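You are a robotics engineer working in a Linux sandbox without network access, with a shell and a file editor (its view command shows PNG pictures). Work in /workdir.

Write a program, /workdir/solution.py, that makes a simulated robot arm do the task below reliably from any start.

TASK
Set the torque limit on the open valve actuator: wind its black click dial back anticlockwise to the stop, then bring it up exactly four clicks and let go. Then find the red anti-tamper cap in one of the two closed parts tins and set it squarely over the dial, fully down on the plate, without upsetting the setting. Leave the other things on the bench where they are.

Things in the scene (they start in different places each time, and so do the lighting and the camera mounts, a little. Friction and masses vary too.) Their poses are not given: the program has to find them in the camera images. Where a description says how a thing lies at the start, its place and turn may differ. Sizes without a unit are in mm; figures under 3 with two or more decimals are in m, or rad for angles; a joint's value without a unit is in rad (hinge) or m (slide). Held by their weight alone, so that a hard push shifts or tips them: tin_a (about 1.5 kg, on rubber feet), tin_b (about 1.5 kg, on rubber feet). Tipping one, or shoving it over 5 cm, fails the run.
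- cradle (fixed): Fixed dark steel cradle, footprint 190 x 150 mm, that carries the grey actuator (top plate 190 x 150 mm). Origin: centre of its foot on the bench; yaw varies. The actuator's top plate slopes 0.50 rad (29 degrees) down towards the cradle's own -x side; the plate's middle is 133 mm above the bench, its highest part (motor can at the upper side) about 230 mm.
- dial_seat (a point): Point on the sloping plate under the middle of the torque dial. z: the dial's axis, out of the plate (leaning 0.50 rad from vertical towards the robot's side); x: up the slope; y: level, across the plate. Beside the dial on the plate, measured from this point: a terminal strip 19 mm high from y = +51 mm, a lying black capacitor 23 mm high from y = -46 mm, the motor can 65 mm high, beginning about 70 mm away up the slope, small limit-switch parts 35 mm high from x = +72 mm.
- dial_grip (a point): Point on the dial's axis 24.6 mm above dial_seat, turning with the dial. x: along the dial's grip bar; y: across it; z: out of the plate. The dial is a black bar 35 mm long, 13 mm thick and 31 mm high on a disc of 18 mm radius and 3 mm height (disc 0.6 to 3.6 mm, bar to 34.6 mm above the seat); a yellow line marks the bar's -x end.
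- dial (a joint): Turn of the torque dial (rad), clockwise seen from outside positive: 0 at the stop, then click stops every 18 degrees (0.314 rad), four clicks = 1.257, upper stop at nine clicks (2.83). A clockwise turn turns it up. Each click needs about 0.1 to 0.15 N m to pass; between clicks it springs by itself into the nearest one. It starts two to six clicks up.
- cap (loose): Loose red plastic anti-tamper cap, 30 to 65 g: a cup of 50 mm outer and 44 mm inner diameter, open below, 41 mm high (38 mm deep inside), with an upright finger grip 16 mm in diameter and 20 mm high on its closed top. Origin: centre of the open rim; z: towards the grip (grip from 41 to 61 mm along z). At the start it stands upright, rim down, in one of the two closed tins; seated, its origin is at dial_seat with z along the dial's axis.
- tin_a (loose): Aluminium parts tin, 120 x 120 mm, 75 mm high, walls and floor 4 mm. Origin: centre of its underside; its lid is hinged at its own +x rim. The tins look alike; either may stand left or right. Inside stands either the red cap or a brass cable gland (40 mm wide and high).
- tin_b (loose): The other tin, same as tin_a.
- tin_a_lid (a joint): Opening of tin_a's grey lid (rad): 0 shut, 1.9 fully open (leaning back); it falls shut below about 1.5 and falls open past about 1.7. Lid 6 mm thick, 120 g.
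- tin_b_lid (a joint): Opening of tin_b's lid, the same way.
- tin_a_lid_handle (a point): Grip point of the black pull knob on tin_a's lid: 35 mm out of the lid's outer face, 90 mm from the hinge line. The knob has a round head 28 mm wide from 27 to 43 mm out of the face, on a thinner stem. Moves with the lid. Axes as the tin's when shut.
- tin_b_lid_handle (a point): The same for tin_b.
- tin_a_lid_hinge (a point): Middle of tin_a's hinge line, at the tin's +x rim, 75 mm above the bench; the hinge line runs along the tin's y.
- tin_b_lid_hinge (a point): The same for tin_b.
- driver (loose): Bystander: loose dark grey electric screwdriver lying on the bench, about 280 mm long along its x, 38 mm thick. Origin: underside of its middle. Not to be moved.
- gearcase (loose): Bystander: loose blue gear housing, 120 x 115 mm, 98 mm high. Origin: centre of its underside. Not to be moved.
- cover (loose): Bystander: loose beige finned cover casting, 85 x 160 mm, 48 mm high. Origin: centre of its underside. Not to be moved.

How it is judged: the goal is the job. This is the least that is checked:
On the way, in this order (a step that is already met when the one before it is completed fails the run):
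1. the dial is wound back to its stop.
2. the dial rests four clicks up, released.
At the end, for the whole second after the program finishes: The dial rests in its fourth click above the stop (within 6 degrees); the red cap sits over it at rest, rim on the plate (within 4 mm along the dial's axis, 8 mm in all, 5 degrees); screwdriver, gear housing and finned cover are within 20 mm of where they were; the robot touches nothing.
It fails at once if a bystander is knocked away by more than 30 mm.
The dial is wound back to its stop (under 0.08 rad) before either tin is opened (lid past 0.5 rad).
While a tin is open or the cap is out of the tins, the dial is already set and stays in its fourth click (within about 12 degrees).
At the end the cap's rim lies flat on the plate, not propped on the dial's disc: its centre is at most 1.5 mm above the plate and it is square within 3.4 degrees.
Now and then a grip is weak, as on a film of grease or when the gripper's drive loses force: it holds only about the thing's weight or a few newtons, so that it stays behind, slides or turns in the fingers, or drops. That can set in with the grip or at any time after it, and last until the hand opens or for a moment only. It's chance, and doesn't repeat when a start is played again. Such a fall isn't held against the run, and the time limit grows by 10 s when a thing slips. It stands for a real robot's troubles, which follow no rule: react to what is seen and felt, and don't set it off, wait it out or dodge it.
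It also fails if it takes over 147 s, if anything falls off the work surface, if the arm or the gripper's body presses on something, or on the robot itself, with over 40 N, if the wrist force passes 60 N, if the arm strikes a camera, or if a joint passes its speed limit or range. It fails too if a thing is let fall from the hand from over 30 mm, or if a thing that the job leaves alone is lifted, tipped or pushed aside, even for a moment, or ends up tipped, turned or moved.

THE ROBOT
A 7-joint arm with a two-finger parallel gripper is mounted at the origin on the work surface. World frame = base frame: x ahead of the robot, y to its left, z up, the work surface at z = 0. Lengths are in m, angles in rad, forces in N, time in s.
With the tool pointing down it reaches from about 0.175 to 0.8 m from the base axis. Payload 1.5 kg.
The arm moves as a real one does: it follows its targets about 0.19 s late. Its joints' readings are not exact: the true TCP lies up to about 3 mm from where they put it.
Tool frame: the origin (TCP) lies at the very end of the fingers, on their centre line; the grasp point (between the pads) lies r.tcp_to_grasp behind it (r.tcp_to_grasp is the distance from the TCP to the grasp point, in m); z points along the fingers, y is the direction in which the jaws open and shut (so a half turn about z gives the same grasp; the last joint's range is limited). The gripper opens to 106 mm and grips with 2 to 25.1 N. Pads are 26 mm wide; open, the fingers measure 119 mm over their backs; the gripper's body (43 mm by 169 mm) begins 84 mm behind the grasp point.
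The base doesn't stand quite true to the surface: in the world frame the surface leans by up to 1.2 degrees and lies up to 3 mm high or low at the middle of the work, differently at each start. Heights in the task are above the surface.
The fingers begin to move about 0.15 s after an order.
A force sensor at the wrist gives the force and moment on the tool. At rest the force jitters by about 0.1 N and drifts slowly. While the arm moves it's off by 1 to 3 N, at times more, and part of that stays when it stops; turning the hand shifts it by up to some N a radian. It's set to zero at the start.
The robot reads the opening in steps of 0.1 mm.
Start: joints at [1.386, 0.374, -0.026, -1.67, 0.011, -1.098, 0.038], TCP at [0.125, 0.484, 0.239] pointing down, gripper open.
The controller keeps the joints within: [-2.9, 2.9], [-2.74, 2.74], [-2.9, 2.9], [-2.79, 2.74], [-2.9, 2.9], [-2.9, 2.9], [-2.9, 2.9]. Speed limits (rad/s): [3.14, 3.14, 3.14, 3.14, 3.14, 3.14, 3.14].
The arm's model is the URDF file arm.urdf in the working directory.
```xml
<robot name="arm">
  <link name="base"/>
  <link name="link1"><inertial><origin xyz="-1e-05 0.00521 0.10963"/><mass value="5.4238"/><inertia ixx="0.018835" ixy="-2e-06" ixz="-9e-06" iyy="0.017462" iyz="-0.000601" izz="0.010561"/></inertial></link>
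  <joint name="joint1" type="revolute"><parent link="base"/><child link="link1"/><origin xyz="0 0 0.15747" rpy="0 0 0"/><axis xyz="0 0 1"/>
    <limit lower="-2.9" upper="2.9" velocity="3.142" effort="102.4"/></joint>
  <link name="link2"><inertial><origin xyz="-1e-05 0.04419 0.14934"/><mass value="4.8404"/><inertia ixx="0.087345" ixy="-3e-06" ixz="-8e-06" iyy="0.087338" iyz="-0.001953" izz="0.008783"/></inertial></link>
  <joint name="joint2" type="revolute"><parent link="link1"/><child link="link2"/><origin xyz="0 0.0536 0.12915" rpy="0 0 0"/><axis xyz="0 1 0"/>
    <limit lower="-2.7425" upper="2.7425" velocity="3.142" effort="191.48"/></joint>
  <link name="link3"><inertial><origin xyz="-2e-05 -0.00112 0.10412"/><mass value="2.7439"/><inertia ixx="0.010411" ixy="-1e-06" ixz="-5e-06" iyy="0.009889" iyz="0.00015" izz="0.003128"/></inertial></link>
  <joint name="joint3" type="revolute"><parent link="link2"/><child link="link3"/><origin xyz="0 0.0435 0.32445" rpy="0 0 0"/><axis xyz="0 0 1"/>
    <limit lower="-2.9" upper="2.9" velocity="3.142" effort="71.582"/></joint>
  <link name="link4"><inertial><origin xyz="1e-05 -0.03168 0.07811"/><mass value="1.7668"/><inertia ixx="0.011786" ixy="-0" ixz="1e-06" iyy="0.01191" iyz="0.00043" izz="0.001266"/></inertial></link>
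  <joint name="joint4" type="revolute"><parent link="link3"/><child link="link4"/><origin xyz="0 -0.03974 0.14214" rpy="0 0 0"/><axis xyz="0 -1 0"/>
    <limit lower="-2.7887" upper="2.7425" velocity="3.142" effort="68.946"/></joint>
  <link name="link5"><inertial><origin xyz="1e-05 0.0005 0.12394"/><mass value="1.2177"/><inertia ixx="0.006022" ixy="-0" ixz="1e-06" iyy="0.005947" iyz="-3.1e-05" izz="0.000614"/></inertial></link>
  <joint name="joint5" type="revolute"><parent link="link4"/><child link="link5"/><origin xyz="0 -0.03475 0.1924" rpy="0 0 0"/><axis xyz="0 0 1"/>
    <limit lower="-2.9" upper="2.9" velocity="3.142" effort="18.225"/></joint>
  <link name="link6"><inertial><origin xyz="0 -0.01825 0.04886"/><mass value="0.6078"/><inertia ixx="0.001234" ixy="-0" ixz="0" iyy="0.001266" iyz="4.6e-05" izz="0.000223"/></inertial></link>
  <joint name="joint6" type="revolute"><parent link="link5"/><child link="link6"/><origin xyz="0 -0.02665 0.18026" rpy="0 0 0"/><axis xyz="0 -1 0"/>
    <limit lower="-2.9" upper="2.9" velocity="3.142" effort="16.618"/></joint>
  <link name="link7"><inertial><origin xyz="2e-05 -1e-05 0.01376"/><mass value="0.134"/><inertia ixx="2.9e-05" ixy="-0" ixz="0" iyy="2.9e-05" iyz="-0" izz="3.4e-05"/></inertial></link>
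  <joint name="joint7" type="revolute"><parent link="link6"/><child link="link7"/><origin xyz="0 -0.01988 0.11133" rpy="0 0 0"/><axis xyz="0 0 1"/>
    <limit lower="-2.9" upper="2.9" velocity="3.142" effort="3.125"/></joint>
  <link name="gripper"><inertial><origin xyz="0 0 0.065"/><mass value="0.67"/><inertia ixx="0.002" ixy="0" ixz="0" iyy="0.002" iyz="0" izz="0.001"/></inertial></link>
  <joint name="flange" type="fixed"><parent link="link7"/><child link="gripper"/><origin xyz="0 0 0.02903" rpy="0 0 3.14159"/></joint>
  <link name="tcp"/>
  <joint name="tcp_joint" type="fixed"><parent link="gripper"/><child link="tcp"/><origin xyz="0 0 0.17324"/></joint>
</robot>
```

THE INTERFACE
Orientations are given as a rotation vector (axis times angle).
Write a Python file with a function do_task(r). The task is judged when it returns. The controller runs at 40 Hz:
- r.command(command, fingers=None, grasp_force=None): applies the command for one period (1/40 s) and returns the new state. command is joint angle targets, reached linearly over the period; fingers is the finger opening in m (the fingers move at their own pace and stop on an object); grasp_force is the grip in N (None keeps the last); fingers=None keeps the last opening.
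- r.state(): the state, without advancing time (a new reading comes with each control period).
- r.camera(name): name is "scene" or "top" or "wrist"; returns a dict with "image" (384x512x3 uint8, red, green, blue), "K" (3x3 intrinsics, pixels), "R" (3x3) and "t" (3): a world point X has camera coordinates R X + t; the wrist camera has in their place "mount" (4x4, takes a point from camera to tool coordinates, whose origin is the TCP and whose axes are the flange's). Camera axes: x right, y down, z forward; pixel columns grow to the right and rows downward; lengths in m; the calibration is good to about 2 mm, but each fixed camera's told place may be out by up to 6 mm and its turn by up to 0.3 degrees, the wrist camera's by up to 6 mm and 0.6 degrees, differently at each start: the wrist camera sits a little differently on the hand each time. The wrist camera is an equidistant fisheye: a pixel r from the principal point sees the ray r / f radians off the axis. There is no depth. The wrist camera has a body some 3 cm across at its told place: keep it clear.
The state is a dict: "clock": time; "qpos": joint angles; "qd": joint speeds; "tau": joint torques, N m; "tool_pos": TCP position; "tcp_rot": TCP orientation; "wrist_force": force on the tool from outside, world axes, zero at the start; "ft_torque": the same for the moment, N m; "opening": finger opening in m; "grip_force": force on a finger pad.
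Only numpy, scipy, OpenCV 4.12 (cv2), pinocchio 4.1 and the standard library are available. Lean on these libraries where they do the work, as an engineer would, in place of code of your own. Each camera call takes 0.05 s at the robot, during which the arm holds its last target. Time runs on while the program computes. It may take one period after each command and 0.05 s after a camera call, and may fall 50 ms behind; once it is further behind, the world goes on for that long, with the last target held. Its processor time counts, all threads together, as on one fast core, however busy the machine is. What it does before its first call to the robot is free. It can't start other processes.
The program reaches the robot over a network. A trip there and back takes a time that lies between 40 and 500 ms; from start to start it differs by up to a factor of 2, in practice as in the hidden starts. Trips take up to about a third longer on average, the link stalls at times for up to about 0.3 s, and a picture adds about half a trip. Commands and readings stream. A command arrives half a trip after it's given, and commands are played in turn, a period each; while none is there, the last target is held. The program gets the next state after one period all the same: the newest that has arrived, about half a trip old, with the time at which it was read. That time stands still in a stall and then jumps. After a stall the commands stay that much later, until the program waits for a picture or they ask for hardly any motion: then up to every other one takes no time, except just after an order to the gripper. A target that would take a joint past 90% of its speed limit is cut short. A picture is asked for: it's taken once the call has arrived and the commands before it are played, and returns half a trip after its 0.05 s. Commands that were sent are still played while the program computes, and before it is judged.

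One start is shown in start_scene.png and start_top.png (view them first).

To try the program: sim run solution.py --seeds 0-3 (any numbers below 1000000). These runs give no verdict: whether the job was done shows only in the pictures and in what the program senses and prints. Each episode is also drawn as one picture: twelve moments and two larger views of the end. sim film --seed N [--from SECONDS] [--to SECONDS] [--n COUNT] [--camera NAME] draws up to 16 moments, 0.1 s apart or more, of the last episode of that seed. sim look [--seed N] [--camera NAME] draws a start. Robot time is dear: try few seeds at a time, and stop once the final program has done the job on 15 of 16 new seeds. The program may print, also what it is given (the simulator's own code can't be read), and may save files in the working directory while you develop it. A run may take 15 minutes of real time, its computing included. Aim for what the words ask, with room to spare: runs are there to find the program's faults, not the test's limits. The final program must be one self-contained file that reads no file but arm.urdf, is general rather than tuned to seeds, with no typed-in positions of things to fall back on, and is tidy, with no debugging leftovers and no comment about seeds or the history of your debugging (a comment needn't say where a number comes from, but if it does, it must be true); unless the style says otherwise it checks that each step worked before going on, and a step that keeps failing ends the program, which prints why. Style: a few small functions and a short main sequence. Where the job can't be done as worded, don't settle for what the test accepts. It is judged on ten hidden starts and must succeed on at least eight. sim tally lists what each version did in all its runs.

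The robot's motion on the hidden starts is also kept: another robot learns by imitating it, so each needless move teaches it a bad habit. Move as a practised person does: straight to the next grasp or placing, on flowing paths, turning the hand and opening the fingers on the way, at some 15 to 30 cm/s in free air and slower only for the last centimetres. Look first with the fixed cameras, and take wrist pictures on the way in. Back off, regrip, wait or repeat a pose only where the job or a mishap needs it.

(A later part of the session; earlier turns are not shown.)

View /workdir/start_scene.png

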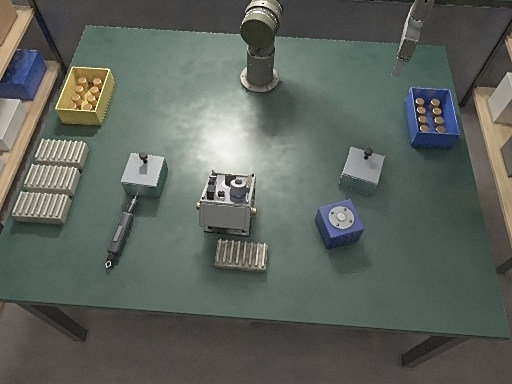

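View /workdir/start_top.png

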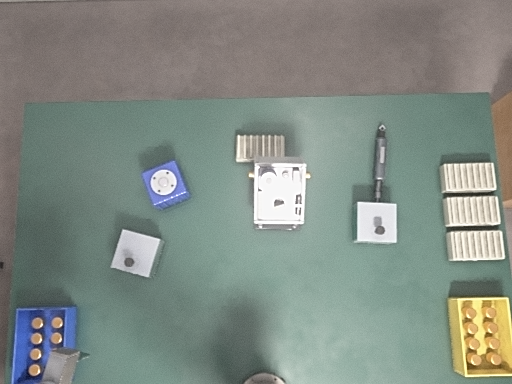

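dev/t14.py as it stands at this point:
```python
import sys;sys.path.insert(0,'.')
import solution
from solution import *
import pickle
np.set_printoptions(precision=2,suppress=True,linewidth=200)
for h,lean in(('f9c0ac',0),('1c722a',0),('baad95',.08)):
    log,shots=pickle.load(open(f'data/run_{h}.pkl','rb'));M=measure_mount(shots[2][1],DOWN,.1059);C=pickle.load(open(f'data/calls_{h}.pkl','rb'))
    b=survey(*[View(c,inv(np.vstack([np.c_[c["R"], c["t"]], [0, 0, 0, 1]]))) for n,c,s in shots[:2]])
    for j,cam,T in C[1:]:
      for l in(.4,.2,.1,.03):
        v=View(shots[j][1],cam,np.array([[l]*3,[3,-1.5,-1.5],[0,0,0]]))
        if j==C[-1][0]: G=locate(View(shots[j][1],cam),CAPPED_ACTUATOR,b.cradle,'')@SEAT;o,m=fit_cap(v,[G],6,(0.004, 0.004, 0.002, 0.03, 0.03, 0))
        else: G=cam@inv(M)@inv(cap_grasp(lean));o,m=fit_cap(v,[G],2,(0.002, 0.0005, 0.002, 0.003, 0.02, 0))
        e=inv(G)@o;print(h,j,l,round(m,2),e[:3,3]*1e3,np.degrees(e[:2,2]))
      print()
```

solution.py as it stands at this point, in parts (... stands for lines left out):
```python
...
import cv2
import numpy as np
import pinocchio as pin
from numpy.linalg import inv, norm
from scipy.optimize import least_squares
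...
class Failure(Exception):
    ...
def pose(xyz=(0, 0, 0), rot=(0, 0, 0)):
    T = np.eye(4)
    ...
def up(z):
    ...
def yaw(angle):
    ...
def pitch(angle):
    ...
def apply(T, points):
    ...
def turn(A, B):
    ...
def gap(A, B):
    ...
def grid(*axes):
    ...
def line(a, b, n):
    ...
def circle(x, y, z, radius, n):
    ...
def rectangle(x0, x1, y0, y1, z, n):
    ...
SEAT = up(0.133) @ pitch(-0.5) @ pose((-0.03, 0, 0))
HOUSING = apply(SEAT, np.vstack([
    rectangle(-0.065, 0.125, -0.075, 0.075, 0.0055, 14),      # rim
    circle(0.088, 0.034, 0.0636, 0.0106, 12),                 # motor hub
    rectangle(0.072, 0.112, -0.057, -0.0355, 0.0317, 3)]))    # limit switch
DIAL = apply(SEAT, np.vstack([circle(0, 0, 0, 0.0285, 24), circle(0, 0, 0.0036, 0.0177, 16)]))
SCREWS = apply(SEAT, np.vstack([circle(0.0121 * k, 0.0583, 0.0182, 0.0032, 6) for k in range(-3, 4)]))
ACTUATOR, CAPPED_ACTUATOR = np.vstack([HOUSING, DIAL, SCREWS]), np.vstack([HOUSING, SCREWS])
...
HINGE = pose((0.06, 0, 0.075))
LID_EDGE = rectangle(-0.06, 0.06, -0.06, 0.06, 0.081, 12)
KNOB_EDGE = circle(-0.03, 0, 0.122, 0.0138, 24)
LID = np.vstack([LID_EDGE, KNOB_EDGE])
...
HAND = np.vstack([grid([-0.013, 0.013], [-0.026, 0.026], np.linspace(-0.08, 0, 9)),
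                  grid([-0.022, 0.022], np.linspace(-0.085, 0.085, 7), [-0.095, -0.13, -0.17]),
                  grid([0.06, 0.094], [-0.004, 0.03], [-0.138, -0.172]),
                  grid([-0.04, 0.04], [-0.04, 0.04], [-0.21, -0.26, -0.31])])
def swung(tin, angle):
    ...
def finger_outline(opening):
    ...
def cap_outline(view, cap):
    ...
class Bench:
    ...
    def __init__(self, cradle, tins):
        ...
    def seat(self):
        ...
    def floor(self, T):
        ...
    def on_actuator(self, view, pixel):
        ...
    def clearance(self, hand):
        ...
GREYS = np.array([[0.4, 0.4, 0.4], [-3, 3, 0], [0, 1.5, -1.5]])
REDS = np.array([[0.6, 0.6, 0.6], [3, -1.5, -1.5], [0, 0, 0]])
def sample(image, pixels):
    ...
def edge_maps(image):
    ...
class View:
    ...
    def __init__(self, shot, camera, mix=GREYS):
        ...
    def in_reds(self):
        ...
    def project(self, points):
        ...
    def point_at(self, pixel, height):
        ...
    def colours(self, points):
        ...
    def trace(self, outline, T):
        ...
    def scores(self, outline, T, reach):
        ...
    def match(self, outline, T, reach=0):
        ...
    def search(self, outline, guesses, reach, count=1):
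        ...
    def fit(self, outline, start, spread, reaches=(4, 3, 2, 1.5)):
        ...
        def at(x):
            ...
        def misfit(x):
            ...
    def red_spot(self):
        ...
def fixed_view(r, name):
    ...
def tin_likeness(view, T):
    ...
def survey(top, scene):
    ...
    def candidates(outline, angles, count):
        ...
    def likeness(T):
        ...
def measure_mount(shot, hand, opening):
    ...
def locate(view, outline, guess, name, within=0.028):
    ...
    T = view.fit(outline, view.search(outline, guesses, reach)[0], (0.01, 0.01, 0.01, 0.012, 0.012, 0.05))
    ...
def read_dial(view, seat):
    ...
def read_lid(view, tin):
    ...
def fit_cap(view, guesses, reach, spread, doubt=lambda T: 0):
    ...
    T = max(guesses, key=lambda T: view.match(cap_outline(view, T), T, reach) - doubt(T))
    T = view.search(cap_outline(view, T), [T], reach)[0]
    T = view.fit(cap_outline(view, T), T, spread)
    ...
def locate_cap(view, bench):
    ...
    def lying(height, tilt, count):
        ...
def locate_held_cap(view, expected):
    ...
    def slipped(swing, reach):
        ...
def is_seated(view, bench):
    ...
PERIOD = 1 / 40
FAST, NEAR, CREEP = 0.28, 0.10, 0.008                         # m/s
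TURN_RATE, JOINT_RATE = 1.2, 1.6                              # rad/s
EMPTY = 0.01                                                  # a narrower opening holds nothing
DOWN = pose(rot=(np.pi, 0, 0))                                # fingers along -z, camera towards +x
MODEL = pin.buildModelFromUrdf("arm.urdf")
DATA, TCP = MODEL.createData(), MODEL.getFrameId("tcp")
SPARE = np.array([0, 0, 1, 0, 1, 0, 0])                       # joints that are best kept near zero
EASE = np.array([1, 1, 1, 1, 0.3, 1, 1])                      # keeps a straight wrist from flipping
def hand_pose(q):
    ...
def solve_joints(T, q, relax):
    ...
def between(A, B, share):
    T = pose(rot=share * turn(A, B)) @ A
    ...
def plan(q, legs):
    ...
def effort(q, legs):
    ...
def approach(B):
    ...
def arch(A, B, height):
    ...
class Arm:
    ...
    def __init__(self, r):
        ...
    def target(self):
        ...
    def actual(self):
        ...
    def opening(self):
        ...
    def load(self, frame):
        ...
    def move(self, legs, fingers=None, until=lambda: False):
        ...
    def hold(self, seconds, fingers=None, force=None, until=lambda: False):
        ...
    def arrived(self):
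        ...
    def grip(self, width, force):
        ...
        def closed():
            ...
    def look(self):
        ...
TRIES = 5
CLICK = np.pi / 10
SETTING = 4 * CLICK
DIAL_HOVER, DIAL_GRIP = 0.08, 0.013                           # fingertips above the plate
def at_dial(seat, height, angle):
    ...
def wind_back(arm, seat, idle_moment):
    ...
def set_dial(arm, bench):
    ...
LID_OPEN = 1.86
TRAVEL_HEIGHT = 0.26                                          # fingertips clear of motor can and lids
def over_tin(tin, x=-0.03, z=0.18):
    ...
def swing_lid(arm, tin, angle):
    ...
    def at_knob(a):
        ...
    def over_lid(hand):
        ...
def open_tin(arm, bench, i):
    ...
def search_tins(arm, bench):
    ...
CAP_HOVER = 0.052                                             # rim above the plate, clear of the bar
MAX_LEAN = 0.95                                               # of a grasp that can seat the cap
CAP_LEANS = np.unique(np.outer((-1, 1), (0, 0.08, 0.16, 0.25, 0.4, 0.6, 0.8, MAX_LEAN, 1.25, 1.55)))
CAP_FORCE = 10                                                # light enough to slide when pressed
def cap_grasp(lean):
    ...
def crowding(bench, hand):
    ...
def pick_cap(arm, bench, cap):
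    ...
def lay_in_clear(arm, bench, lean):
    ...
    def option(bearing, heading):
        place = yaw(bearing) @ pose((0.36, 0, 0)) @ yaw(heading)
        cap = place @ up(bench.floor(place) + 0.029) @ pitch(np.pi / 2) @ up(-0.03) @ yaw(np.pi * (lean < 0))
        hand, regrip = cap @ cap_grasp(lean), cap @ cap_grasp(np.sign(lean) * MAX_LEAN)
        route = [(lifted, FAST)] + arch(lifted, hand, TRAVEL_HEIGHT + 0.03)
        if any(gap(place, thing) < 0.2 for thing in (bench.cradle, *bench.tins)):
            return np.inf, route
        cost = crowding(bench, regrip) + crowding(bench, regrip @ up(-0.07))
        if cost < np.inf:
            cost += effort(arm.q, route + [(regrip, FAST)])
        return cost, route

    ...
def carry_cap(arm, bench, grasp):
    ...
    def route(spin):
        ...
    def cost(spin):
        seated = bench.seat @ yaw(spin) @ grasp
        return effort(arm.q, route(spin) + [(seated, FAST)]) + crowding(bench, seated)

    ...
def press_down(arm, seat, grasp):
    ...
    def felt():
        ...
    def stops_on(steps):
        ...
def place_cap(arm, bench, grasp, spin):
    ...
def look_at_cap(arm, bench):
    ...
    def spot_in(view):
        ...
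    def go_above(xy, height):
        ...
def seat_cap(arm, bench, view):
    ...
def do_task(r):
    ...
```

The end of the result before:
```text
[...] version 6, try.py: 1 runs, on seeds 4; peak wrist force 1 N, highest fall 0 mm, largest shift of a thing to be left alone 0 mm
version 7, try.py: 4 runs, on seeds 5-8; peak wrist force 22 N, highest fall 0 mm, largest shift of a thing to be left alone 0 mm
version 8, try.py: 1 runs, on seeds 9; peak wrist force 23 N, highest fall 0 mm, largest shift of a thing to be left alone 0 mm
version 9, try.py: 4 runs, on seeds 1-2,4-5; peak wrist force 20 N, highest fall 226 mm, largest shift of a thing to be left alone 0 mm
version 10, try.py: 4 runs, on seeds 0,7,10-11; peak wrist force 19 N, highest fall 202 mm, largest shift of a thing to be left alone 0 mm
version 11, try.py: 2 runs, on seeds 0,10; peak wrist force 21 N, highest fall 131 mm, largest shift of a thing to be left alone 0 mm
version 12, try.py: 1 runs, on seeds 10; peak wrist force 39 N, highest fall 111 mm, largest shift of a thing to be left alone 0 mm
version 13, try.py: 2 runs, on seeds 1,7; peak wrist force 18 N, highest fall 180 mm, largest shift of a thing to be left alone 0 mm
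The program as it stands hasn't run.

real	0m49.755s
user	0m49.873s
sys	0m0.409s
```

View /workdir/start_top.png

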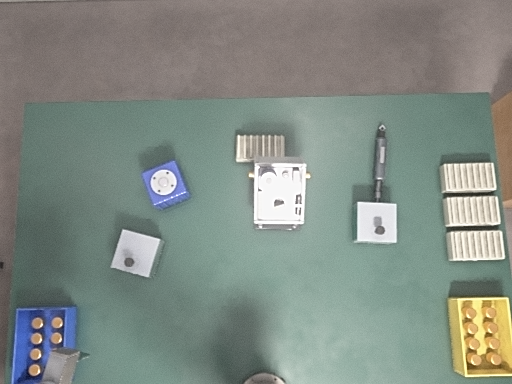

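```bash
cd /workdir && python3 - <<'E'
s=open('solution.py').read()
s=s.replace('''        cap = place @ up(bench.floor(place) + 0.029) @ pitch(np.pi / 2) @ up(-0.03) @ yaw(np.pi * (lean < 0))
''','''        on_side = place @ up(bench.floor(place) + 0.029) @ pitch(np.pi / 2) @ up(-0.03)
        cap = on_side @ yaw(np.pi if lean < 0 else 0)
''')
open('solution.py','w').write(s)
E
cat > dev/fault4.py <<'E'

_pc = pick_cap; PC = [0]
def pick_cap(arm, bench, cap):
    global CAP_LEANS
    keep = CAP_LEANS
    if abs(cap[2, 2]) < 0.3 and PC[0] == 0:
        PC[0] = 1; CAP_LEANS = keep[abs(keep) > 1]; DEBUG('FAULT steep only')
    try: return _pc(arm, bench, cap)
    finally: CAP_LEANS = keep
E
cat solution.py dev/wrap.py dev/fault2.py dev/fault4.py > try.py; sim run try.py --seeds 5,7
```

```text
seed 5: ran (68.74 s, 2.36 s of it while the program computed)
  peaks (forces smoothed over 0.04 s; joint_speed as a share of its limit): {'wrist_N': 21.31, 'joint_speed': 0.51}
  printed:
    7.0 locate actuator 0.69 [479.52  78.43   1.6 ] moved [0.65 0.85 1.8 ] [ 0.15 -1.03]
    10.2 locate tin 0.88 [595.51 271.91   1.69] moved [-0.67  1.65  1.58] [-0.41 -0.68]
    16.7 read_lid 1.9 0.25
    16.7   fit_cap 0.93 [ 1.18 -0.93 -0.1 ] [0. 0.]
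    16.7 locate_cap [593.96 271.     5.58] [-1.24 -1.23  3.92]
    18.7 pick_cap lean 0.08 clear 17.79 dz 0.93 15.62
    18.7 FAULT drop at 47
    21.0 carry_cap None [ 1.11  0.18 -0.62 -2.22 -0.51 -0.42 -0.04]
    24.9 is_seated False
    24.9   fit_cap 0.67 [ 1.55 -1.5   0.33] [0. 0.]
    24.9   fit_cap 0.81 [553.12 231.89  31.95] [ 0.51  0.86 -0.02]
    24.9   fit_cap 0.69 [560.97 241.54  52.08] [ 0.33  0.67 -0.67]
    24.9 locate_cap [553.12 231.89  31.95] [-30.21 -49.38  31.04]
    24.9 FAULT steep only
    27.3 pick_cap lean 1.25 clear 4.02 dz 0.6 15.49
    31.9 lay_in_clear [297.76 250.8  141.13] [ 0.75  0.49  0.   -1.85  0.02 -1.12  0.04]
    33.1 is_seated False
    33.1   fit_cap 0.66 [-0.53 -1.16  3.48] [0. 0.]
    33.2   fit_cap 0.86 [249.81 215.29  27.48] [0.77 0.63 0.02]
    33.2   fit_cap 0.63 [286.53 242.81  57.92] [-0.64 -0.44 -0.63]
    33.2 locate_cap [249.81 215.29  27.48] [-318.4  -145.48   28.92]
    35.3 pick_cap lean 0.8 clear 10.02 dz 0.42 15.37
    38.6 carry_cap 3.141592653589793 [ 0.08  0.37  0.13 -1.77  0.12 -1.27 -2.67]
    39.9 locate actuator 0.47 [480.45  77.62   0.21] moved [ 1.17 -0.41 -1.36] [ 0.25 -0.91]
    40.0   fit_cap 0.6 [428.9   91.44 168.1 ] [-0.43  0.12  0.9 ]
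    40.1   fit_cap 0.6 [428.9   91.44 168.1 ] [-0.43  0.12  0.9 ]
    40.1 locate_held_cap [1.11 0.62 2.5 ] [-1.74  0.04]
    42.6 press_down 5.38 [6.18 0.15]
    44.8 locate actuator 0.51 [481.18  77.96   1.73] moved [-0.11  0.11  1.35] [-0.15 -0.98]
    44.9   fit_cap 0.63 [431.15  91.92 166.23] [-0.44  0.13  0.89]
    45.0   fit_cap 0.63 [431.15  91.92 166.23] [-0.44  0.13  0.89]
    45.0 locate_held_cap [ 0.68 -0.28  1.9 ] [-0.71  0.16]
    47.4 press_down 5.37 [5.44 0.1 ]
    49.6 locate actuator 0.51 [480.79  77.71   1.54] moved [-0.06  0.07 -0.14] [ 0.   -0.84]
    49.6   fit_cap 0.61 [433.32  91.54 160.17] [-0.46  0.13  0.88]
    49.7   fit_cap 0.61 [433.32  91.54 160.17] [-0.46  0.13  0.88]
    49.7 locate_held_cap [ 1.84 -0.65 -5.7 ] [-0.14  0.19]
    54.3 press_down -1.55 [9.02 0.14]
    56.7 locate actuator 0.36 [481.28  79.96  -6.94] moved [ 1.61  1.26 -8.2 ] [ 0.54 -1.31]
    56.7   fit_cap 0.81 [-4.81 -2.03  4.97] [4.67 0.84]
    56.7 is_seated False
    56.8   fit_cap 0.58 [-16.96   0.54  -0.72] [0. 0.]
    56.8   fit_cap 0.51 [457.24  70.6   23.88] [-0.02  1.    0.  ]
    56.8   fit_cap 0.53 [451.3   71.76  41.88] [ 0.66 -0.37 -0.65]
    56.9   fit_cap 0.85 [448.66  85.54 113.07] [-0.32  0.12  0.94]
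    57.0   fit_cap 0.86 [453.28  85.59 118.38] [-0.46  0.13  0.88]
    57.0   fit_cap 0.6 [466.15  83.51  82.98] [-0.72 -0.    0.69]
    57.1   fit_cap 0.6 [430.68  79.01 136.46] [0.57 0.73 0.38]
    57.1   fit_cap 0.6 [419.26  74.8  163.56] [ 0.34  0.94 -0.05]
    57.1 locate_cap [453.28  85.59 118.38] [ -87.58 -215.68  119.89]
    59.6 pick_cap lean 0.0 clear 34.17 dz 0.6 15.49
    60.5 carry_cap 3.141592653589793 [ 1.11  0.31 -0.65 -2.22 -0.45 -0.36 -1.9 ]
    61.7 locate actuator 0.74 [477.82  79.43   1.  ] moved [-2.25  0.    8.15] [ 1.12 -1.07]
    61.8   fit_cap 0.78 [433.24  92.11 157.99] [-0.45  0.13  0.88]
    61.8 locate_held_cap [0.78 0.3  0.36] [ 0.21 -0.01]
    64.7 press_down 0.48 [ 5.45 -0.07]
    67.0 locate actuator 0.78 [479.59  79.59   2.07] moved [-0.47 -0.25  0.65] [ 0.05 -1.23]
    67.1   fit_cap 0.87 [-3.22  0.55 -0.81] [0.03 0.36]
    67.1 is_seated True
    Done: the dial is at four clicks and the cap is seated.
    id a7cf47
seed 7: ran (51.69 s, 1.57 s of it while the program computed)
  peaks (forces smoothed over 0.04 s; joint_speed as a share of its limit): {'wrist_N': 7.26, 'joint_speed': 0.47}
  printed:
    6.2 locate actuator 0.72 [587.52 -25.71   2.62] moved [1.41 2.56 2.4 ] [-0.31 -0.67]
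    9.1 locate tin 0.89 [ 445.72 -314.54   -5.72] moved [ 0.14  0.41 -6.12] [-0.85 -0.68]
    15.1 read_lid 1.9 0.32
    15.1   fit_cap 0.94 [ 1.24 -0.35 -0.06] [0. 0.]
    15.1 locate_cap [ 440.12 -320.29   -1.78] [-5.23 -5.99  4.1 ]
    16.9 pick_cap lean 0.08 clear 19.29 dz 0.56 15.49
    16.9 FAULT drop at 89
    19.5 carry_cap 5.385587406153931 [-0.34  0.16  0.23 -2.17  0.34 -0.28  0.26]
    25.3 is_seated False
    25.3   fit_cap 0.7 [-0.17 -2.33  0.6 ] [0. 0.]
    25.3   fit_cap 0.92 [ 193.39 -154.08   19.82] [0.97 0.25 0.01]
    25.3   fit_cap 0.62 [ 205.97 -152.93   38.91] [ 0.72  0.25 -0.65]
    25.3 locate_cap [ 193.39 -154.08   19.82] [-260.04  147.29   27.4 ]
    25.3 FAULT steep only
    27.5 pick_cap lean 1.55 clear 13.16 dz 0.08 15.49
    31.8 lay_in_clear [ 372.55 -115.24  133.28] [-0.24  0.33 -0.   -2.1   0.   -0.74  0.06]
    32.9 is_seated False
    32.9   fit_cap 0.6 [-1.42  0.18  2.55] [0. 0.]
    32.9   fit_cap 0.81 [315.01 -93.65  22.11] [ 0.95 -0.31  0.01]
    32.9   fit_cap 0.71 [320.91 -97.5   43.09] [ 0.71 -0.17 -0.68]
    32.9 locate_cap [315.01 -93.65  22.11] [-141.76  214.05   27.16]
    34.9 pick_cap lean 0.95 clear 10.65 dz 0.47 15.49
    38.5 carry_cap 3.5903916041026207 [ 0.4   0.73 -0.39 -1.42 -0.16 -1.35  2.68]
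    39.5 locate actuator 0.36 [588.42 -22.33   2.67] moved [1.72 1.67 0.1 ] [ 0.06 -1.41]
    39.5   fit_cap 0.59 [536.8  -39.77 164.22] [-0.46 -0.12  0.88]
    39.6   fit_cap 0.59 [536.8  -39.77 164.22] [-0.46 -0.12  0.88]
    39.6 locate_held_cap [ 1.2  -0.19 -2.09] [-0.39  0.17]
    44.2 press_down -1.55 [ 5.54 -0.33]
    50.1 locate actuator 0.79 [587.45 -24.53   0.55] moved [-2.09 -0.94 -2.28] [-0.46 -0.87]
    50.2   fit_cap 0.92 [-2.53 -0.4   0.74] [-0.49  0.58]
    50.2 is_seated True
    Done: the dial is at four clicks and the cap is seated.
    id f79e26
seed 5 drawn, picture: /workdir/pics/film_41_5.png
seed 7 drawn, picture: /workdir/pics/film_41_7.png
2 run
```

```bash
cd /workdir && awk 'length>108{print FNR": "length}' solution.py; sim run solution.py --seeds 200-203
```

```text
seed 200: ran (44.58 s, 0.78 s of it while the program computed)
  peaks (forces smoothed over 0.04 s; joint_speed as a share of its limit): {'wrist_N': 16.92, 'joint_speed': 0.42}
  printed:
    Done: the dial is at four clicks and the cap is seated.
seed 201: ran (44.49 s, 0.72 s of it while the program computed)
  peaks (forces smoothed over 0.04 s; joint_speed as a share of its limit): {'wrist_N': 19.62, 'joint_speed': 0.4}
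  printed:
    Done: the dial is at four clicks and the cap is seated.
seed 202: ran (43.61 s, 0.78 s of it while the program computed)
  peaks (forces smoothed over 0.04 s; joint_speed as a share of its limit): {'wrist_N': 21.4, 'joint_speed': 0.36}
  printed:
    Done: the dial is at four clicks and the cap is seated.
seed 203: ran (38.95 s, 0.76 s of it while the program computed)
  peaks (forces smoothed over 0.04 s; joint_speed as a share of its limit): {'wrist_N': 21.15, 'joint_speed': 0.38}
  printed:
    Done: the dial is at four clicks and the cap is seated.
seed 200 drawn, picture: /workdir/pics/film_45_200.png
seed 201 drawn, picture: /workdir/pics/film_45_201.png
seed 202 drawn, picture: /workdir/pics/film_45_202.png
seed 203 drawn, picture: /workdir/pics/film_45_203.png
4 run
```

View /workdir/pics/film_45_200.png

View /workdir/pics/film_45_203.png

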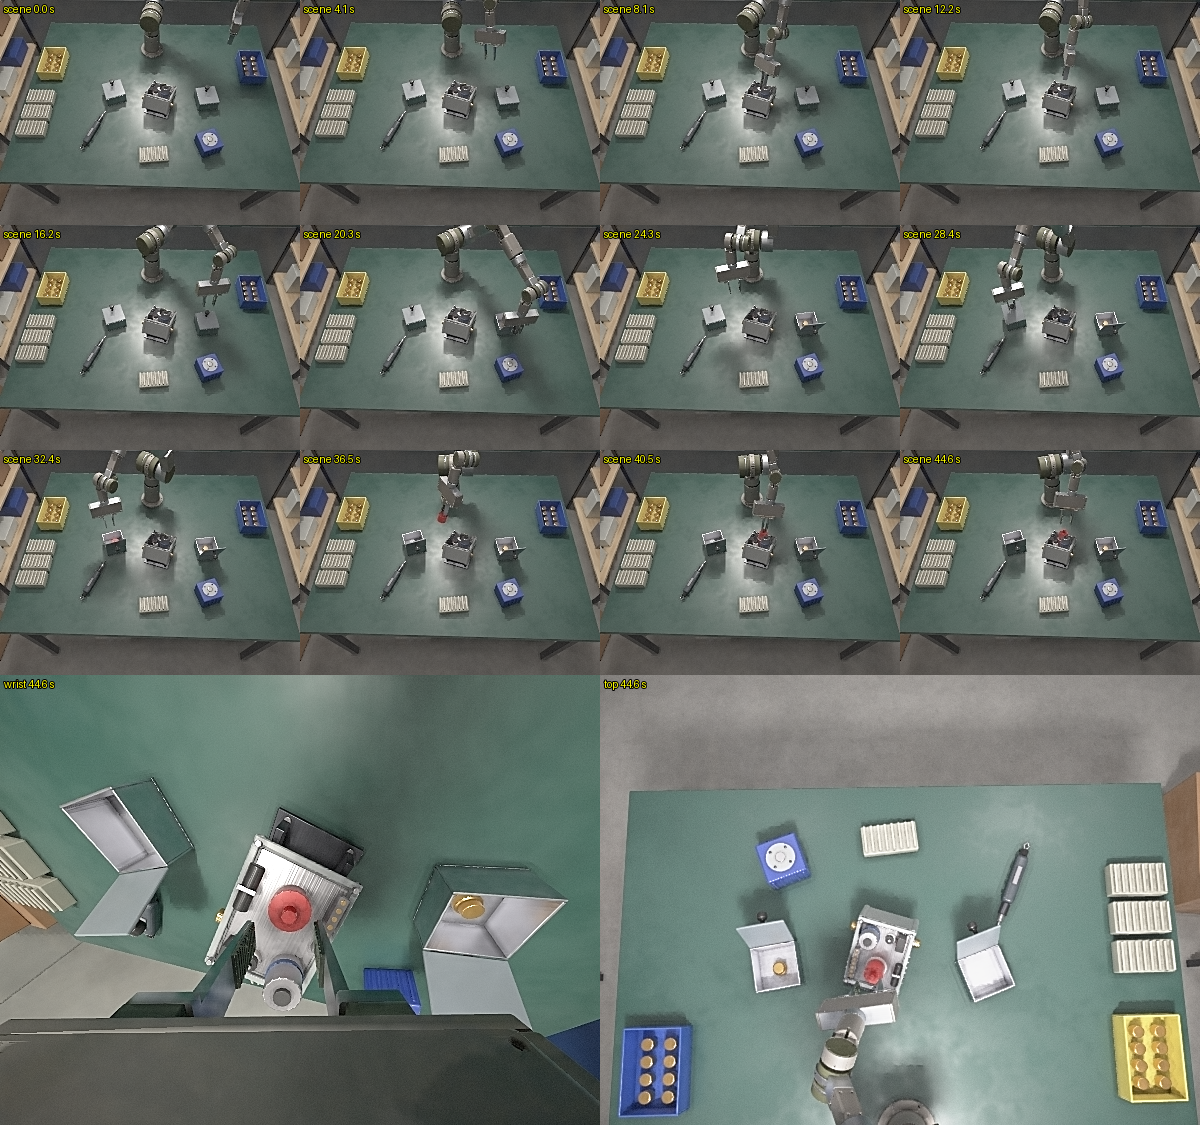

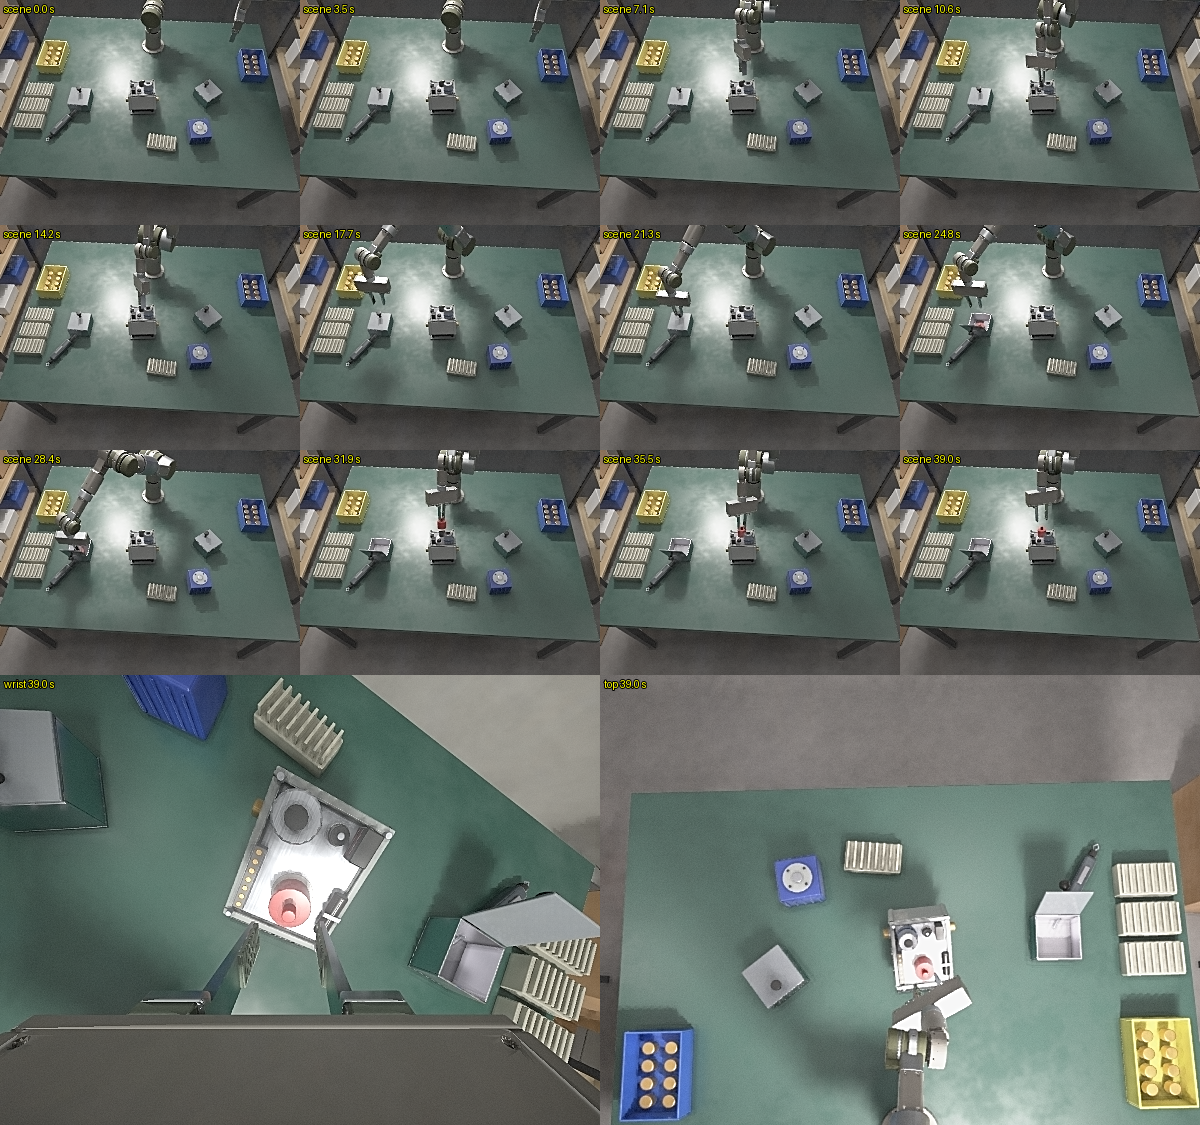

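```bash
cd /workdir && cat > dev/t14.py <<'E'
import sys;sys.path.insert(0,'.')
from solution import *
import pickle
np.set_printoptions(precision=2,suppress=True,linewidth=200)
class Fake(Arm):
    def __init__(s): s.q=np.array([1.386,0.374,-0.026,-1.67,0.011,-1.098,0.038]);s.Q=[]
    def move(s,legs,fingers=None,until=None): p=plan(s.q,legs);s.q=p[-1];s.Q.append(p);return True
    def hold(s,*a,**k): return True
    def grip(s,*a): return True
P=pickle.load(open('data/poses.pkl','rb'));rng=np.random.default_rng(0);W=[]
for j,(c,a,b) in enumerate(P):
  for n in(1,2):
    arm=Fake();B=Bench(c,sorted([a,b],key=lambda T:gap(T,c)));s=B.seat
    arm.move([(at_dial(s,.08,SETTING),FAST)])
    for i in range(n):
        t=B.tins[i];arm.move(arch(arm.target,over_tin(t),TRAVEL_HEIGHT));swing_lid(arm,t,0);B.lids[i]=1.9
    A0=arm.target;q0=arm.q
    l=pick_cap(arm,B,t@pose((*rng.uniform(-.015,.015,2),.004)));g=cap_grasp(l);A1=arm.target;q1=arm.q
    sp=carry_cap(arm,B,g);sp=(sp+np.pi)%(2*np.pi)-np.pi
    W.append([l,norm(turn(A0,A1)),norm(turn(A1,arm.target)),sp,*abs(np.diff(arm.Q[-1],axis=0)).sum(0),len(arm.Q[-1])/40])
    if j<14: print(j,n,t[:2,3],np.array(W[-1]),q1[6].round(2),arm.q)
print(np.percentile(W,[0,5,25,50,75,95,100],axis=0))
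E
python3 dev/t14.py
```

```text
0 1 [ 0.43 -0.27] [0.08 0.   1.06 1.35 0.69 0.6  0.23 0.46 0.24 1.18 0.28 2.42] -0.57 [ 0.11  0.36 -0.16 -1.98 -0.19 -0.3  -0.83]
0 2 [0.51 0.31] [ 0.    0.08  0.6  -0.45  0.28  0.56  0.37  0.57  0.17  1.21  0.14  2.8 ] 1.1 [ 0.31  0.44 -0.36 -1.9  -0.12 -0.37  0.96]
1 1 [0.49 0.26] [0.16 0.08 0.7  0.9  0.42 0.75 0.39 0.81 0.38 1.31 0.9  2.52] 0.38 [ 0.29  0.11 -0.22 -2.37 -0.14 -0.06 -0.52]
1 2 [ 0.4  -0.36] [0.08 0.   1.8  2.24 0.72 0.83 0.13 0.72 0.31 1.16 0.85 2.9 ] -1.04 [-0.06  0.06  0.17 -2.33 -0.26 -0.32 -1.72]
2 1 [0.54 0.24] [ 0.08  0.    0.96 -0.45  0.38  0.66  0.24  0.72  0.06  1.23  0.34  2.48] 0.02 [ 0.12  0.24 -0.08 -2.14  0.06 -0.19  0.36]
2 2 [ 0.51 -0.25] [0.16 0.08 0.72 0.   0.46 0.75 0.1  0.78 0.32 1.38 0.87 2.42] -1.14 [-0.15  0.18  0.17 -2.25  0.2  -0.06 -0.27]
3 1 [0.47 0.38] [0.16 0.08 0.5  0.   0.39 0.7  0.5  0.82 0.28 1.36 0.51 2.62] 0.76 [ 0.49  0.24 -0.33 -2.27 -0.13  0.01  0.25]
3 2 [ 0.41 -0.27] [0.08 0.   1.13 0.9  0.61 0.76 0.12 0.59 0.1  1.26 0.41 2.67] -0.53 [ 0.01  0.14  0.13 -2.25  0.06 -0.2  -0.91]
4 1 [ 0.43 -0.27] [ 0.16  0.08  1.67 -1.8   0.4   0.79  0.12  0.77  0.29  1.21  1.77  2.75] -0.75 [-0.29 -0.03  0.06 -2.37  0.31 -0.34  1.02]
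4 2 [0.48 0.41] [ 0.08  0.    2.5  -2.69  0.99  0.96  0.25  0.83  0.5   0.92  1.2   3.4 ] 0.67 [-0.17  0.06 -0.17 -2.23  0.48 -0.53  1.66]
5 1 [0.6  0.27] [0.   0.08 0.64 0.45 0.74 0.8  0.71 0.97 0.51 1.2  0.33 2.4 ] 0.73 [ 1.19  0.33 -0.71 -2.21 -0.46 -0.38  0.83]
5 2 [ 0.51 -0.33] [ 0.08  0.    2.28 -3.14  1.01  0.87  0.24  0.88  0.69  0.98  0.9   3.23] -1.15 [ 0.39  0.08  0.12 -2.33 -0.66 -0.54 -1.77]
6 1 [ 0.37 -0.26] [0.08 0.   0.56 0.9  0.23 0.55 0.18 0.47 0.19 1.24 0.13 2.38] -1.19 [-0.46  0.26  0.26 -2.05  0.22 -0.31 -1.24]
6 2 [0.46 0.28] [-0.08  0.16  0.56  0.    0.75  0.59  0.29  0.55  0.13  1.15  0.58  2.95] 0.42 [-0.2   0.34  0.01 -1.91  0.08 -0.48 -0.16]
7 1 [ 0.44 -0.32] [ 0.08  0.    0.53 -0.45  0.27  0.68  0.23  0.69  0.4   1.24  0.35  2.5 ] -0.55 [-0.39  0.16  0.27 -2.19  0.42 -0.27 -0.26]
7 2 [0.41 0.44] [ 0.08  0.    1.67 -1.35  1.01  0.77  0.34  0.67  0.24  1.1   0.52  3.17] 0.38 [-0.13  0.2   0.04 -2.13  0.23 -0.3   0.86]
8 1 [ 0.43 -0.26] [ 0.    0.08  0.5  -0.45  0.31  0.74  0.13  0.67  0.43  1.21  0.22  2.4 ] -0.27 [-0.18  0.07  0.09 -2.26  0.43 -0.36 -0.25]
8 2 [0.38 0.41] [ 0.08  0.    1.96 -1.8   0.79  0.84  0.29  0.68  0.21  1.11  0.97  3.05] 0.53 [ 0.12  0.1  -0.13 -2.25  0.17 -0.3   1.43]
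9 1 [ 0.42 -0.33] [ 0.08  0.    1.12 -1.35  0.21  0.69  0.1   0.73  0.34  1.24  0.99  2.42] -0.32 [-0.48  0.1   0.12 -2.25  0.35 -0.31  0.66]
9 2 [0.43 0.26] [-0.08  0.16  0.67 -0.45  0.98  0.72  0.35  0.57  0.41  1.06  0.87  2.9 ] 0.5 [-0.47  0.16  0.03 -2.11  0.42 -0.54 -0.35]
10 1 [0.41 0.37] [0.08 0.   0.54 0.45 0.16 0.7  0.36 0.74 0.29 1.32 0.45 2.45] 0.46 [ 0.7   0.23 -0.38 -2.24 -0.21 -0.13  0.02]
10 2 [ 0.53 -0.36] [0.08 0.   1.82 1.8  0.84 0.94 0.15 0.92 0.19 1.14 0.84 3.15] -0.72 [ 0.22  0.13  0.09 -2.25 -0.14 -0.28 -1.47]
11 1 [0.52 0.27] [ 0.08  0.    0.67 -0.9   0.34  0.57  0.61  0.65  0.24  1.14  0.47  2.33] 1.41 [ 0.93  0.56 -0.68 -1.93 -0.21 -0.4   1.86]
11 2 [ 0.37 -0.41] [0.   0.08 1.73 2.24 1.44 0.87 0.37 0.46 0.54 1.08 0.21 3.23] -1.0 [ 0.65  0.39 -0.36 -2.01 -0.47 -0.42 -1.14]
12 1 [ 0.41 -0.38] [ 0.    0.08  0.51 -0.45  0.13  0.63  0.27  0.68  0.59  1.01  0.26  2.27] -0.64 [-0.82  0.18  0.26 -2.09  0.59 -0.61 -0.85]
12 2 [0.46 0.22] [ 0.16  0.08  1.84 -2.24  1.12  0.68  0.26  0.46  0.4   0.94  0.55  2.95] 0.74 [-0.47  0.19  0.02 -2.08  0.34 -0.52  1.26]
13 1 [ 0.38 -0.37] [-0.08  0.16  0.61  0.    0.31  0.78  0.2   0.75  0.44  1.11  0.21  2.67] -0.68 [-0.36  0.1   0.15 -2.18  0.41 -0.54 -0.89]
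13 2 [0.4  0.39] [ 0.08  0.    1.93 -2.24  1.03  0.79  0.28  0.6   0.45  1.01  0.72  3.02] 0.86 [-0.14  0.12 -0.06 -2.18  0.42 -0.45  1.37]
[[-0.08  0.    0.5  -3.14  0.04  0.53  0.07  0.38  0.05  0.9   0.08  2.2 ]
 [-0.08  0.    0.5  -2.24  0.13  0.57  0.11  0.47  0.13  0.96  0.14  2.31]
 [ 0.    0.    0.56 -1.01  0.29  0.67  0.18  0.62  0.24  1.1   0.31  2.48]
 [ 0.08  0.    0.83 -0.45  0.47  0.75  0.26  0.71  0.33  1.18  0.51  2.67]
 [ 0.08  0.08  1.47  0.45  0.81  0.81  0.31  0.83  0.45  1.26  0.71  2.9 ]
 [ 0.16  0.16  1.95  1.8   1.16  0.94  0.52  1.02  0.62  1.33  1.16  3.21]
 [ 0.16  0.16  2.5   2.24  1.44  1.02  0.71  1.2   0.73  1.38  1.77  3.42]]
```

```bash
cd /workdir && cp solution.py dev/solution_v45.py && python3 - <<'E'
s=open('solution.py').read()
s=s.replace('''        return effort(arm.q, route(spin) + [(seated, FAST)]) + crowding(bench, seated)
''','''        twist = norm(turn(start, seated))
        return effort(arm.q, route(spin) + [(seated, FAST)]) + crowding(bench, seated) + twist
''')
open('solution.py','w').write(s)
E
python3 dev/t14.py; python3 dev/t13.py
```

```text
0 1 [ 0.43 -0.27] [0.08 0.   0.7  0.9  0.78 0.63 0.32 0.46 0.27 1.21 0.25 2.42] -0.57 [ 0.2   0.38 -0.25 -1.99 -0.2  -0.25 -0.34]
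0 2 [0.51 0.31] [ 0.    0.08  0.6  -0.45  0.28  0.56  0.37  0.57  0.17  1.21  0.14  2.8 ] 1.1 [ 0.31  0.44 -0.36 -1.9  -0.12 -0.37  0.96]
1 1 [0.49 0.26] [0.16 0.08 0.7  0.9  0.42 0.75 0.39 0.81 0.38 1.31 0.9  2.52] 0.38 [ 0.29  0.11 -0.22 -2.37 -0.14 -0.06 -0.52]
1 2 [ 0.4  -0.36] [0.08 0.   1.38 1.8  0.67 0.83 0.16 0.76 0.33 1.21 0.62 2.75] -1.04 [-0.1   0.04  0.21 -2.37 -0.28 -0.26 -1.26]
2 1 [0.54 0.24] [0.08 0.   0.62 0.   0.52 0.65 0.3  0.74 0.16 1.23 0.24 2.48] 0.02 [-0.03  0.21  0.05 -2.16  0.15 -0.19 -0.21]
2 2 [ 0.51 -0.25] [0.16 0.08 0.72 0.   0.46 0.75 0.1  0.78 0.32 1.38 0.87 2.42] -1.14 [-0.15  0.18  0.17 -2.25  0.2  -0.06 -0.27]
3 1 [0.47 0.38] [0.16 0.08 0.5  0.   0.39 0.7  0.5  0.82 0.28 1.36 0.51 2.62] 0.76 [ 0.49  0.24 -0.33 -2.27 -0.13  0.01  0.25]
3 2 [ 0.41 -0.27] [0.08 0.   0.76 0.45 0.71 0.78 0.22 0.62 0.3  1.32 0.3  2.67] -0.53 [ 0.11  0.15  0.05 -2.27 -0.12 -0.15 -0.26]
4 1 [ 0.43 -0.27] [0.16 0.08 0.53 0.   0.29 0.77 0.35 0.65 1.   0.85 1.08 2.33] -0.75 [-0.55  0.05 -0.06 -2.33  1.06 -0.6  -1.77]
4 2 [0.48 0.41] [ 0.08  0.    1.65 -1.8   0.92  1.01  0.34  0.86  0.58  0.95  0.91  3.2 ] 0.67 [-0.11  0.05 -0.23 -2.26  0.56 -0.45  0.7 ]
5 1 [0.6  0.27] [0.   0.08 0.5  0.   0.76 0.81 0.72 0.95 0.49 1.18 0.56 2.4 ] 0.73 [ 1.2   0.34 -0.72 -2.21 -0.44 -0.38  1.26]
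5 2 [ 0.51 -0.33] [0.08 0.   1.85 2.69 0.88 0.89 0.28 0.92 0.7  1.   0.72 3.  ] -1.15 [ 0.27  0.04  0.23 -2.38 -0.67 -0.49 -1.32]
6 1 [ 0.37 -0.26] [0.08 0.   0.56 0.9  0.23 0.55 0.18 0.47 0.19 1.24 0.13 2.38] -1.19 [-0.46  0.26  0.26 -2.05  0.22 -0.31 -1.24]
6 2 [0.46 0.28] [-0.08  0.16  0.56  0.    0.75  0.59  0.29  0.55  0.13  1.15  0.58  2.95] 0.42 [-0.2   0.34  0.01 -1.91  0.08 -0.48 -0.16]
7 1 [ 0.44 -0.32] [ 0.08  0.    0.53 -0.45  0.27  0.68  0.23  0.69  0.4   1.24  0.35  2.5 ] -0.55 [-0.39  0.16  0.27 -2.19  0.42 -0.27 -0.26]
7 2 [0.41 0.44] [ 0.08  0.    1.25 -0.9   1.11  0.77  0.44  0.69  0.34  1.12  0.42  3.17] 0.38 [-0.22  0.18  0.12 -2.16  0.32 -0.27  0.3 ]
8 1 [ 0.43 -0.26] [ 0.    0.08  0.5  -0.45  0.31  0.74  0.13  0.67  0.43  1.21  0.22  2.4 ] -0.27 [-0.18  0.07  0.09 -2.26  0.43 -0.36 -0.25]
8 2 [0.38 0.41] [ 0.08  0.    1.54 -1.35  0.82  0.84  0.34  0.7   0.3   1.15  0.73  2.98] 0.53 [ 0.09  0.09 -0.12 -2.28  0.23 -0.26  0.91]
9 1 [ 0.42 -0.33] [ 0.08  0.    0.75 -0.9   0.18  0.69  0.13  0.7   0.5   1.2   0.51  2.23] -0.32 [-0.53  0.09  0.14 -2.25  0.51 -0.3   0.04]
9 2 [0.43 0.26] [-0.08  0.16  0.5   0.    0.93  0.72  0.36  0.58  0.41  1.1   1.22  2.9 ] 0.5 [-0.42  0.16  0.01 -2.12  0.36 -0.5  -0.71]
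10 1 [0.41 0.37] [0.08 0.   0.54 0.45 0.16 0.7  0.36 0.74 0.29 1.32 0.45 2.45] 0.46 [ 0.7   0.23 -0.38 -2.24 -0.21 -0.13  0.02]
10 2 [ 0.53 -0.36] [0.08 0.   1.4  1.35 0.87 0.96 0.19 0.96 0.32 1.21 0.62 3.15] -0.72 [ 0.25  0.12  0.07 -2.29 -0.2  -0.22 -0.95]
11 1 [0.52 0.27] [ 0.08  0.    0.5  -0.45  0.35  0.57  0.61  0.69  0.28  1.21  0.12  2.33] 1.41 [ 0.94  0.55 -0.69 -1.97 -0.23 -0.34  1.43]
11 2 [ 0.37 -0.41] [0.   0.08 0.6  0.9  1.44 0.92 0.46 0.48 0.54 1.1  1.23 3.23] -1.0 [ 0.65  0.39 -0.36 -2.01 -0.47 -0.42  0.21]
12 1 [ 0.41 -0.38] [ 0.    0.08  0.51 -0.45  0.13  0.63  0.27  0.68  0.59  1.01  0.26  2.27] -0.64 [-0.82  0.18  0.26 -2.09  0.59 -0.61 -0.85]
12 2 [0.46 0.22] [ 0.16  0.08  1.41 -1.8   1.17  0.7   0.32  0.49  0.5   0.97  0.38  2.88] 0.74 [-0.52  0.16  0.05 -2.13  0.45 -0.44  0.7 ]
13 1 [ 0.38 -0.37] [-0.08  0.16  0.51 -0.45  0.27  0.76  0.22  0.76  0.5   1.12  0.29  2.67] -0.68 [-0.4   0.11  0.16 -2.17  0.47 -0.58 -0.52]
13 2 [0.4  0.39] [ 0.08  0.    1.5  -1.8   1.04  0.8   0.32  0.61  0.5   1.03  0.59  2.98] 0.86 [-0.14  0.11 -0.06 -2.21  0.47 -0.41  0.87]
[[-0.08  0.    0.5  -1.8   0.04  0.53  0.07  0.38  0.11  0.85  0.08  2.2 ]
 [-0.08  0.    0.5  -1.35  0.11  0.58  0.11  0.48  0.16  0.96  0.14  2.3 ]
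 [ 0.    0.    0.51 -0.56  0.28  0.68  0.23  0.64  0.29  1.1   0.29  2.45]
 [ 0.08  0.    0.56  0.    0.5   0.75  0.3   0.71  0.37  1.2   0.46  2.65]
 [ 0.08  0.08  0.8   0.45  0.86  0.83  0.36  0.82  0.53  1.25  0.72  2.88]
 [ 0.16  0.16  1.53  1.35  1.17  0.95  0.52  1.01  0.72  1.33  1.15  3.17]
 [ 0.16  0.16  1.85  2.69  1.44  1.01  0.72  1.2   1.    1.38  1.44  3.42]]
[ 0.75  0.14 -1.59] [0.15 0.07 0.09] [0.44 0.18 0.33]
[-1.14 -0.16 -0.87 -2.52 -1.05 -1.44 -2.23]
[ 1.56  1.03  0.73 -0.58  1.32  0.15  2.66]
[[25.77  1.71 11.08 10.77 15.7  -0.08  0.05  0.07 18.07  1.09  0.01  0.02  0.   -1.8 ]
 [32.27  5.38 11.46 11.44 16.24 -0.08  0.05  0.08 18.26  1.15  0.04  0.04  0.03 -1.35]
 [34.66  7.49 15.99 15.99 19.29  0.08  0.05  0.08 22.25  1.37  0.25  0.3   0.42  0.  ]
 [34.67  7.49 23.05 23.05 27.59  0.16  0.06  0.09 27.01  1.6   0.49  0.95  1.45  1.35]
 [34.67  7.49 24.   24.   28.74  0.16  0.06  0.1  27.62  1.6   0.69  1.32  2.23  2.69]]
the cap lies so that its grip cannot be reached
53 53 [[ 1.55  0.18  0.18 -0.35  2.17]
 [ 1.55  0.3   0.34 -0.04  2.23]
 [ 1.55  0.44  0.39  0.35  2.48]]
```

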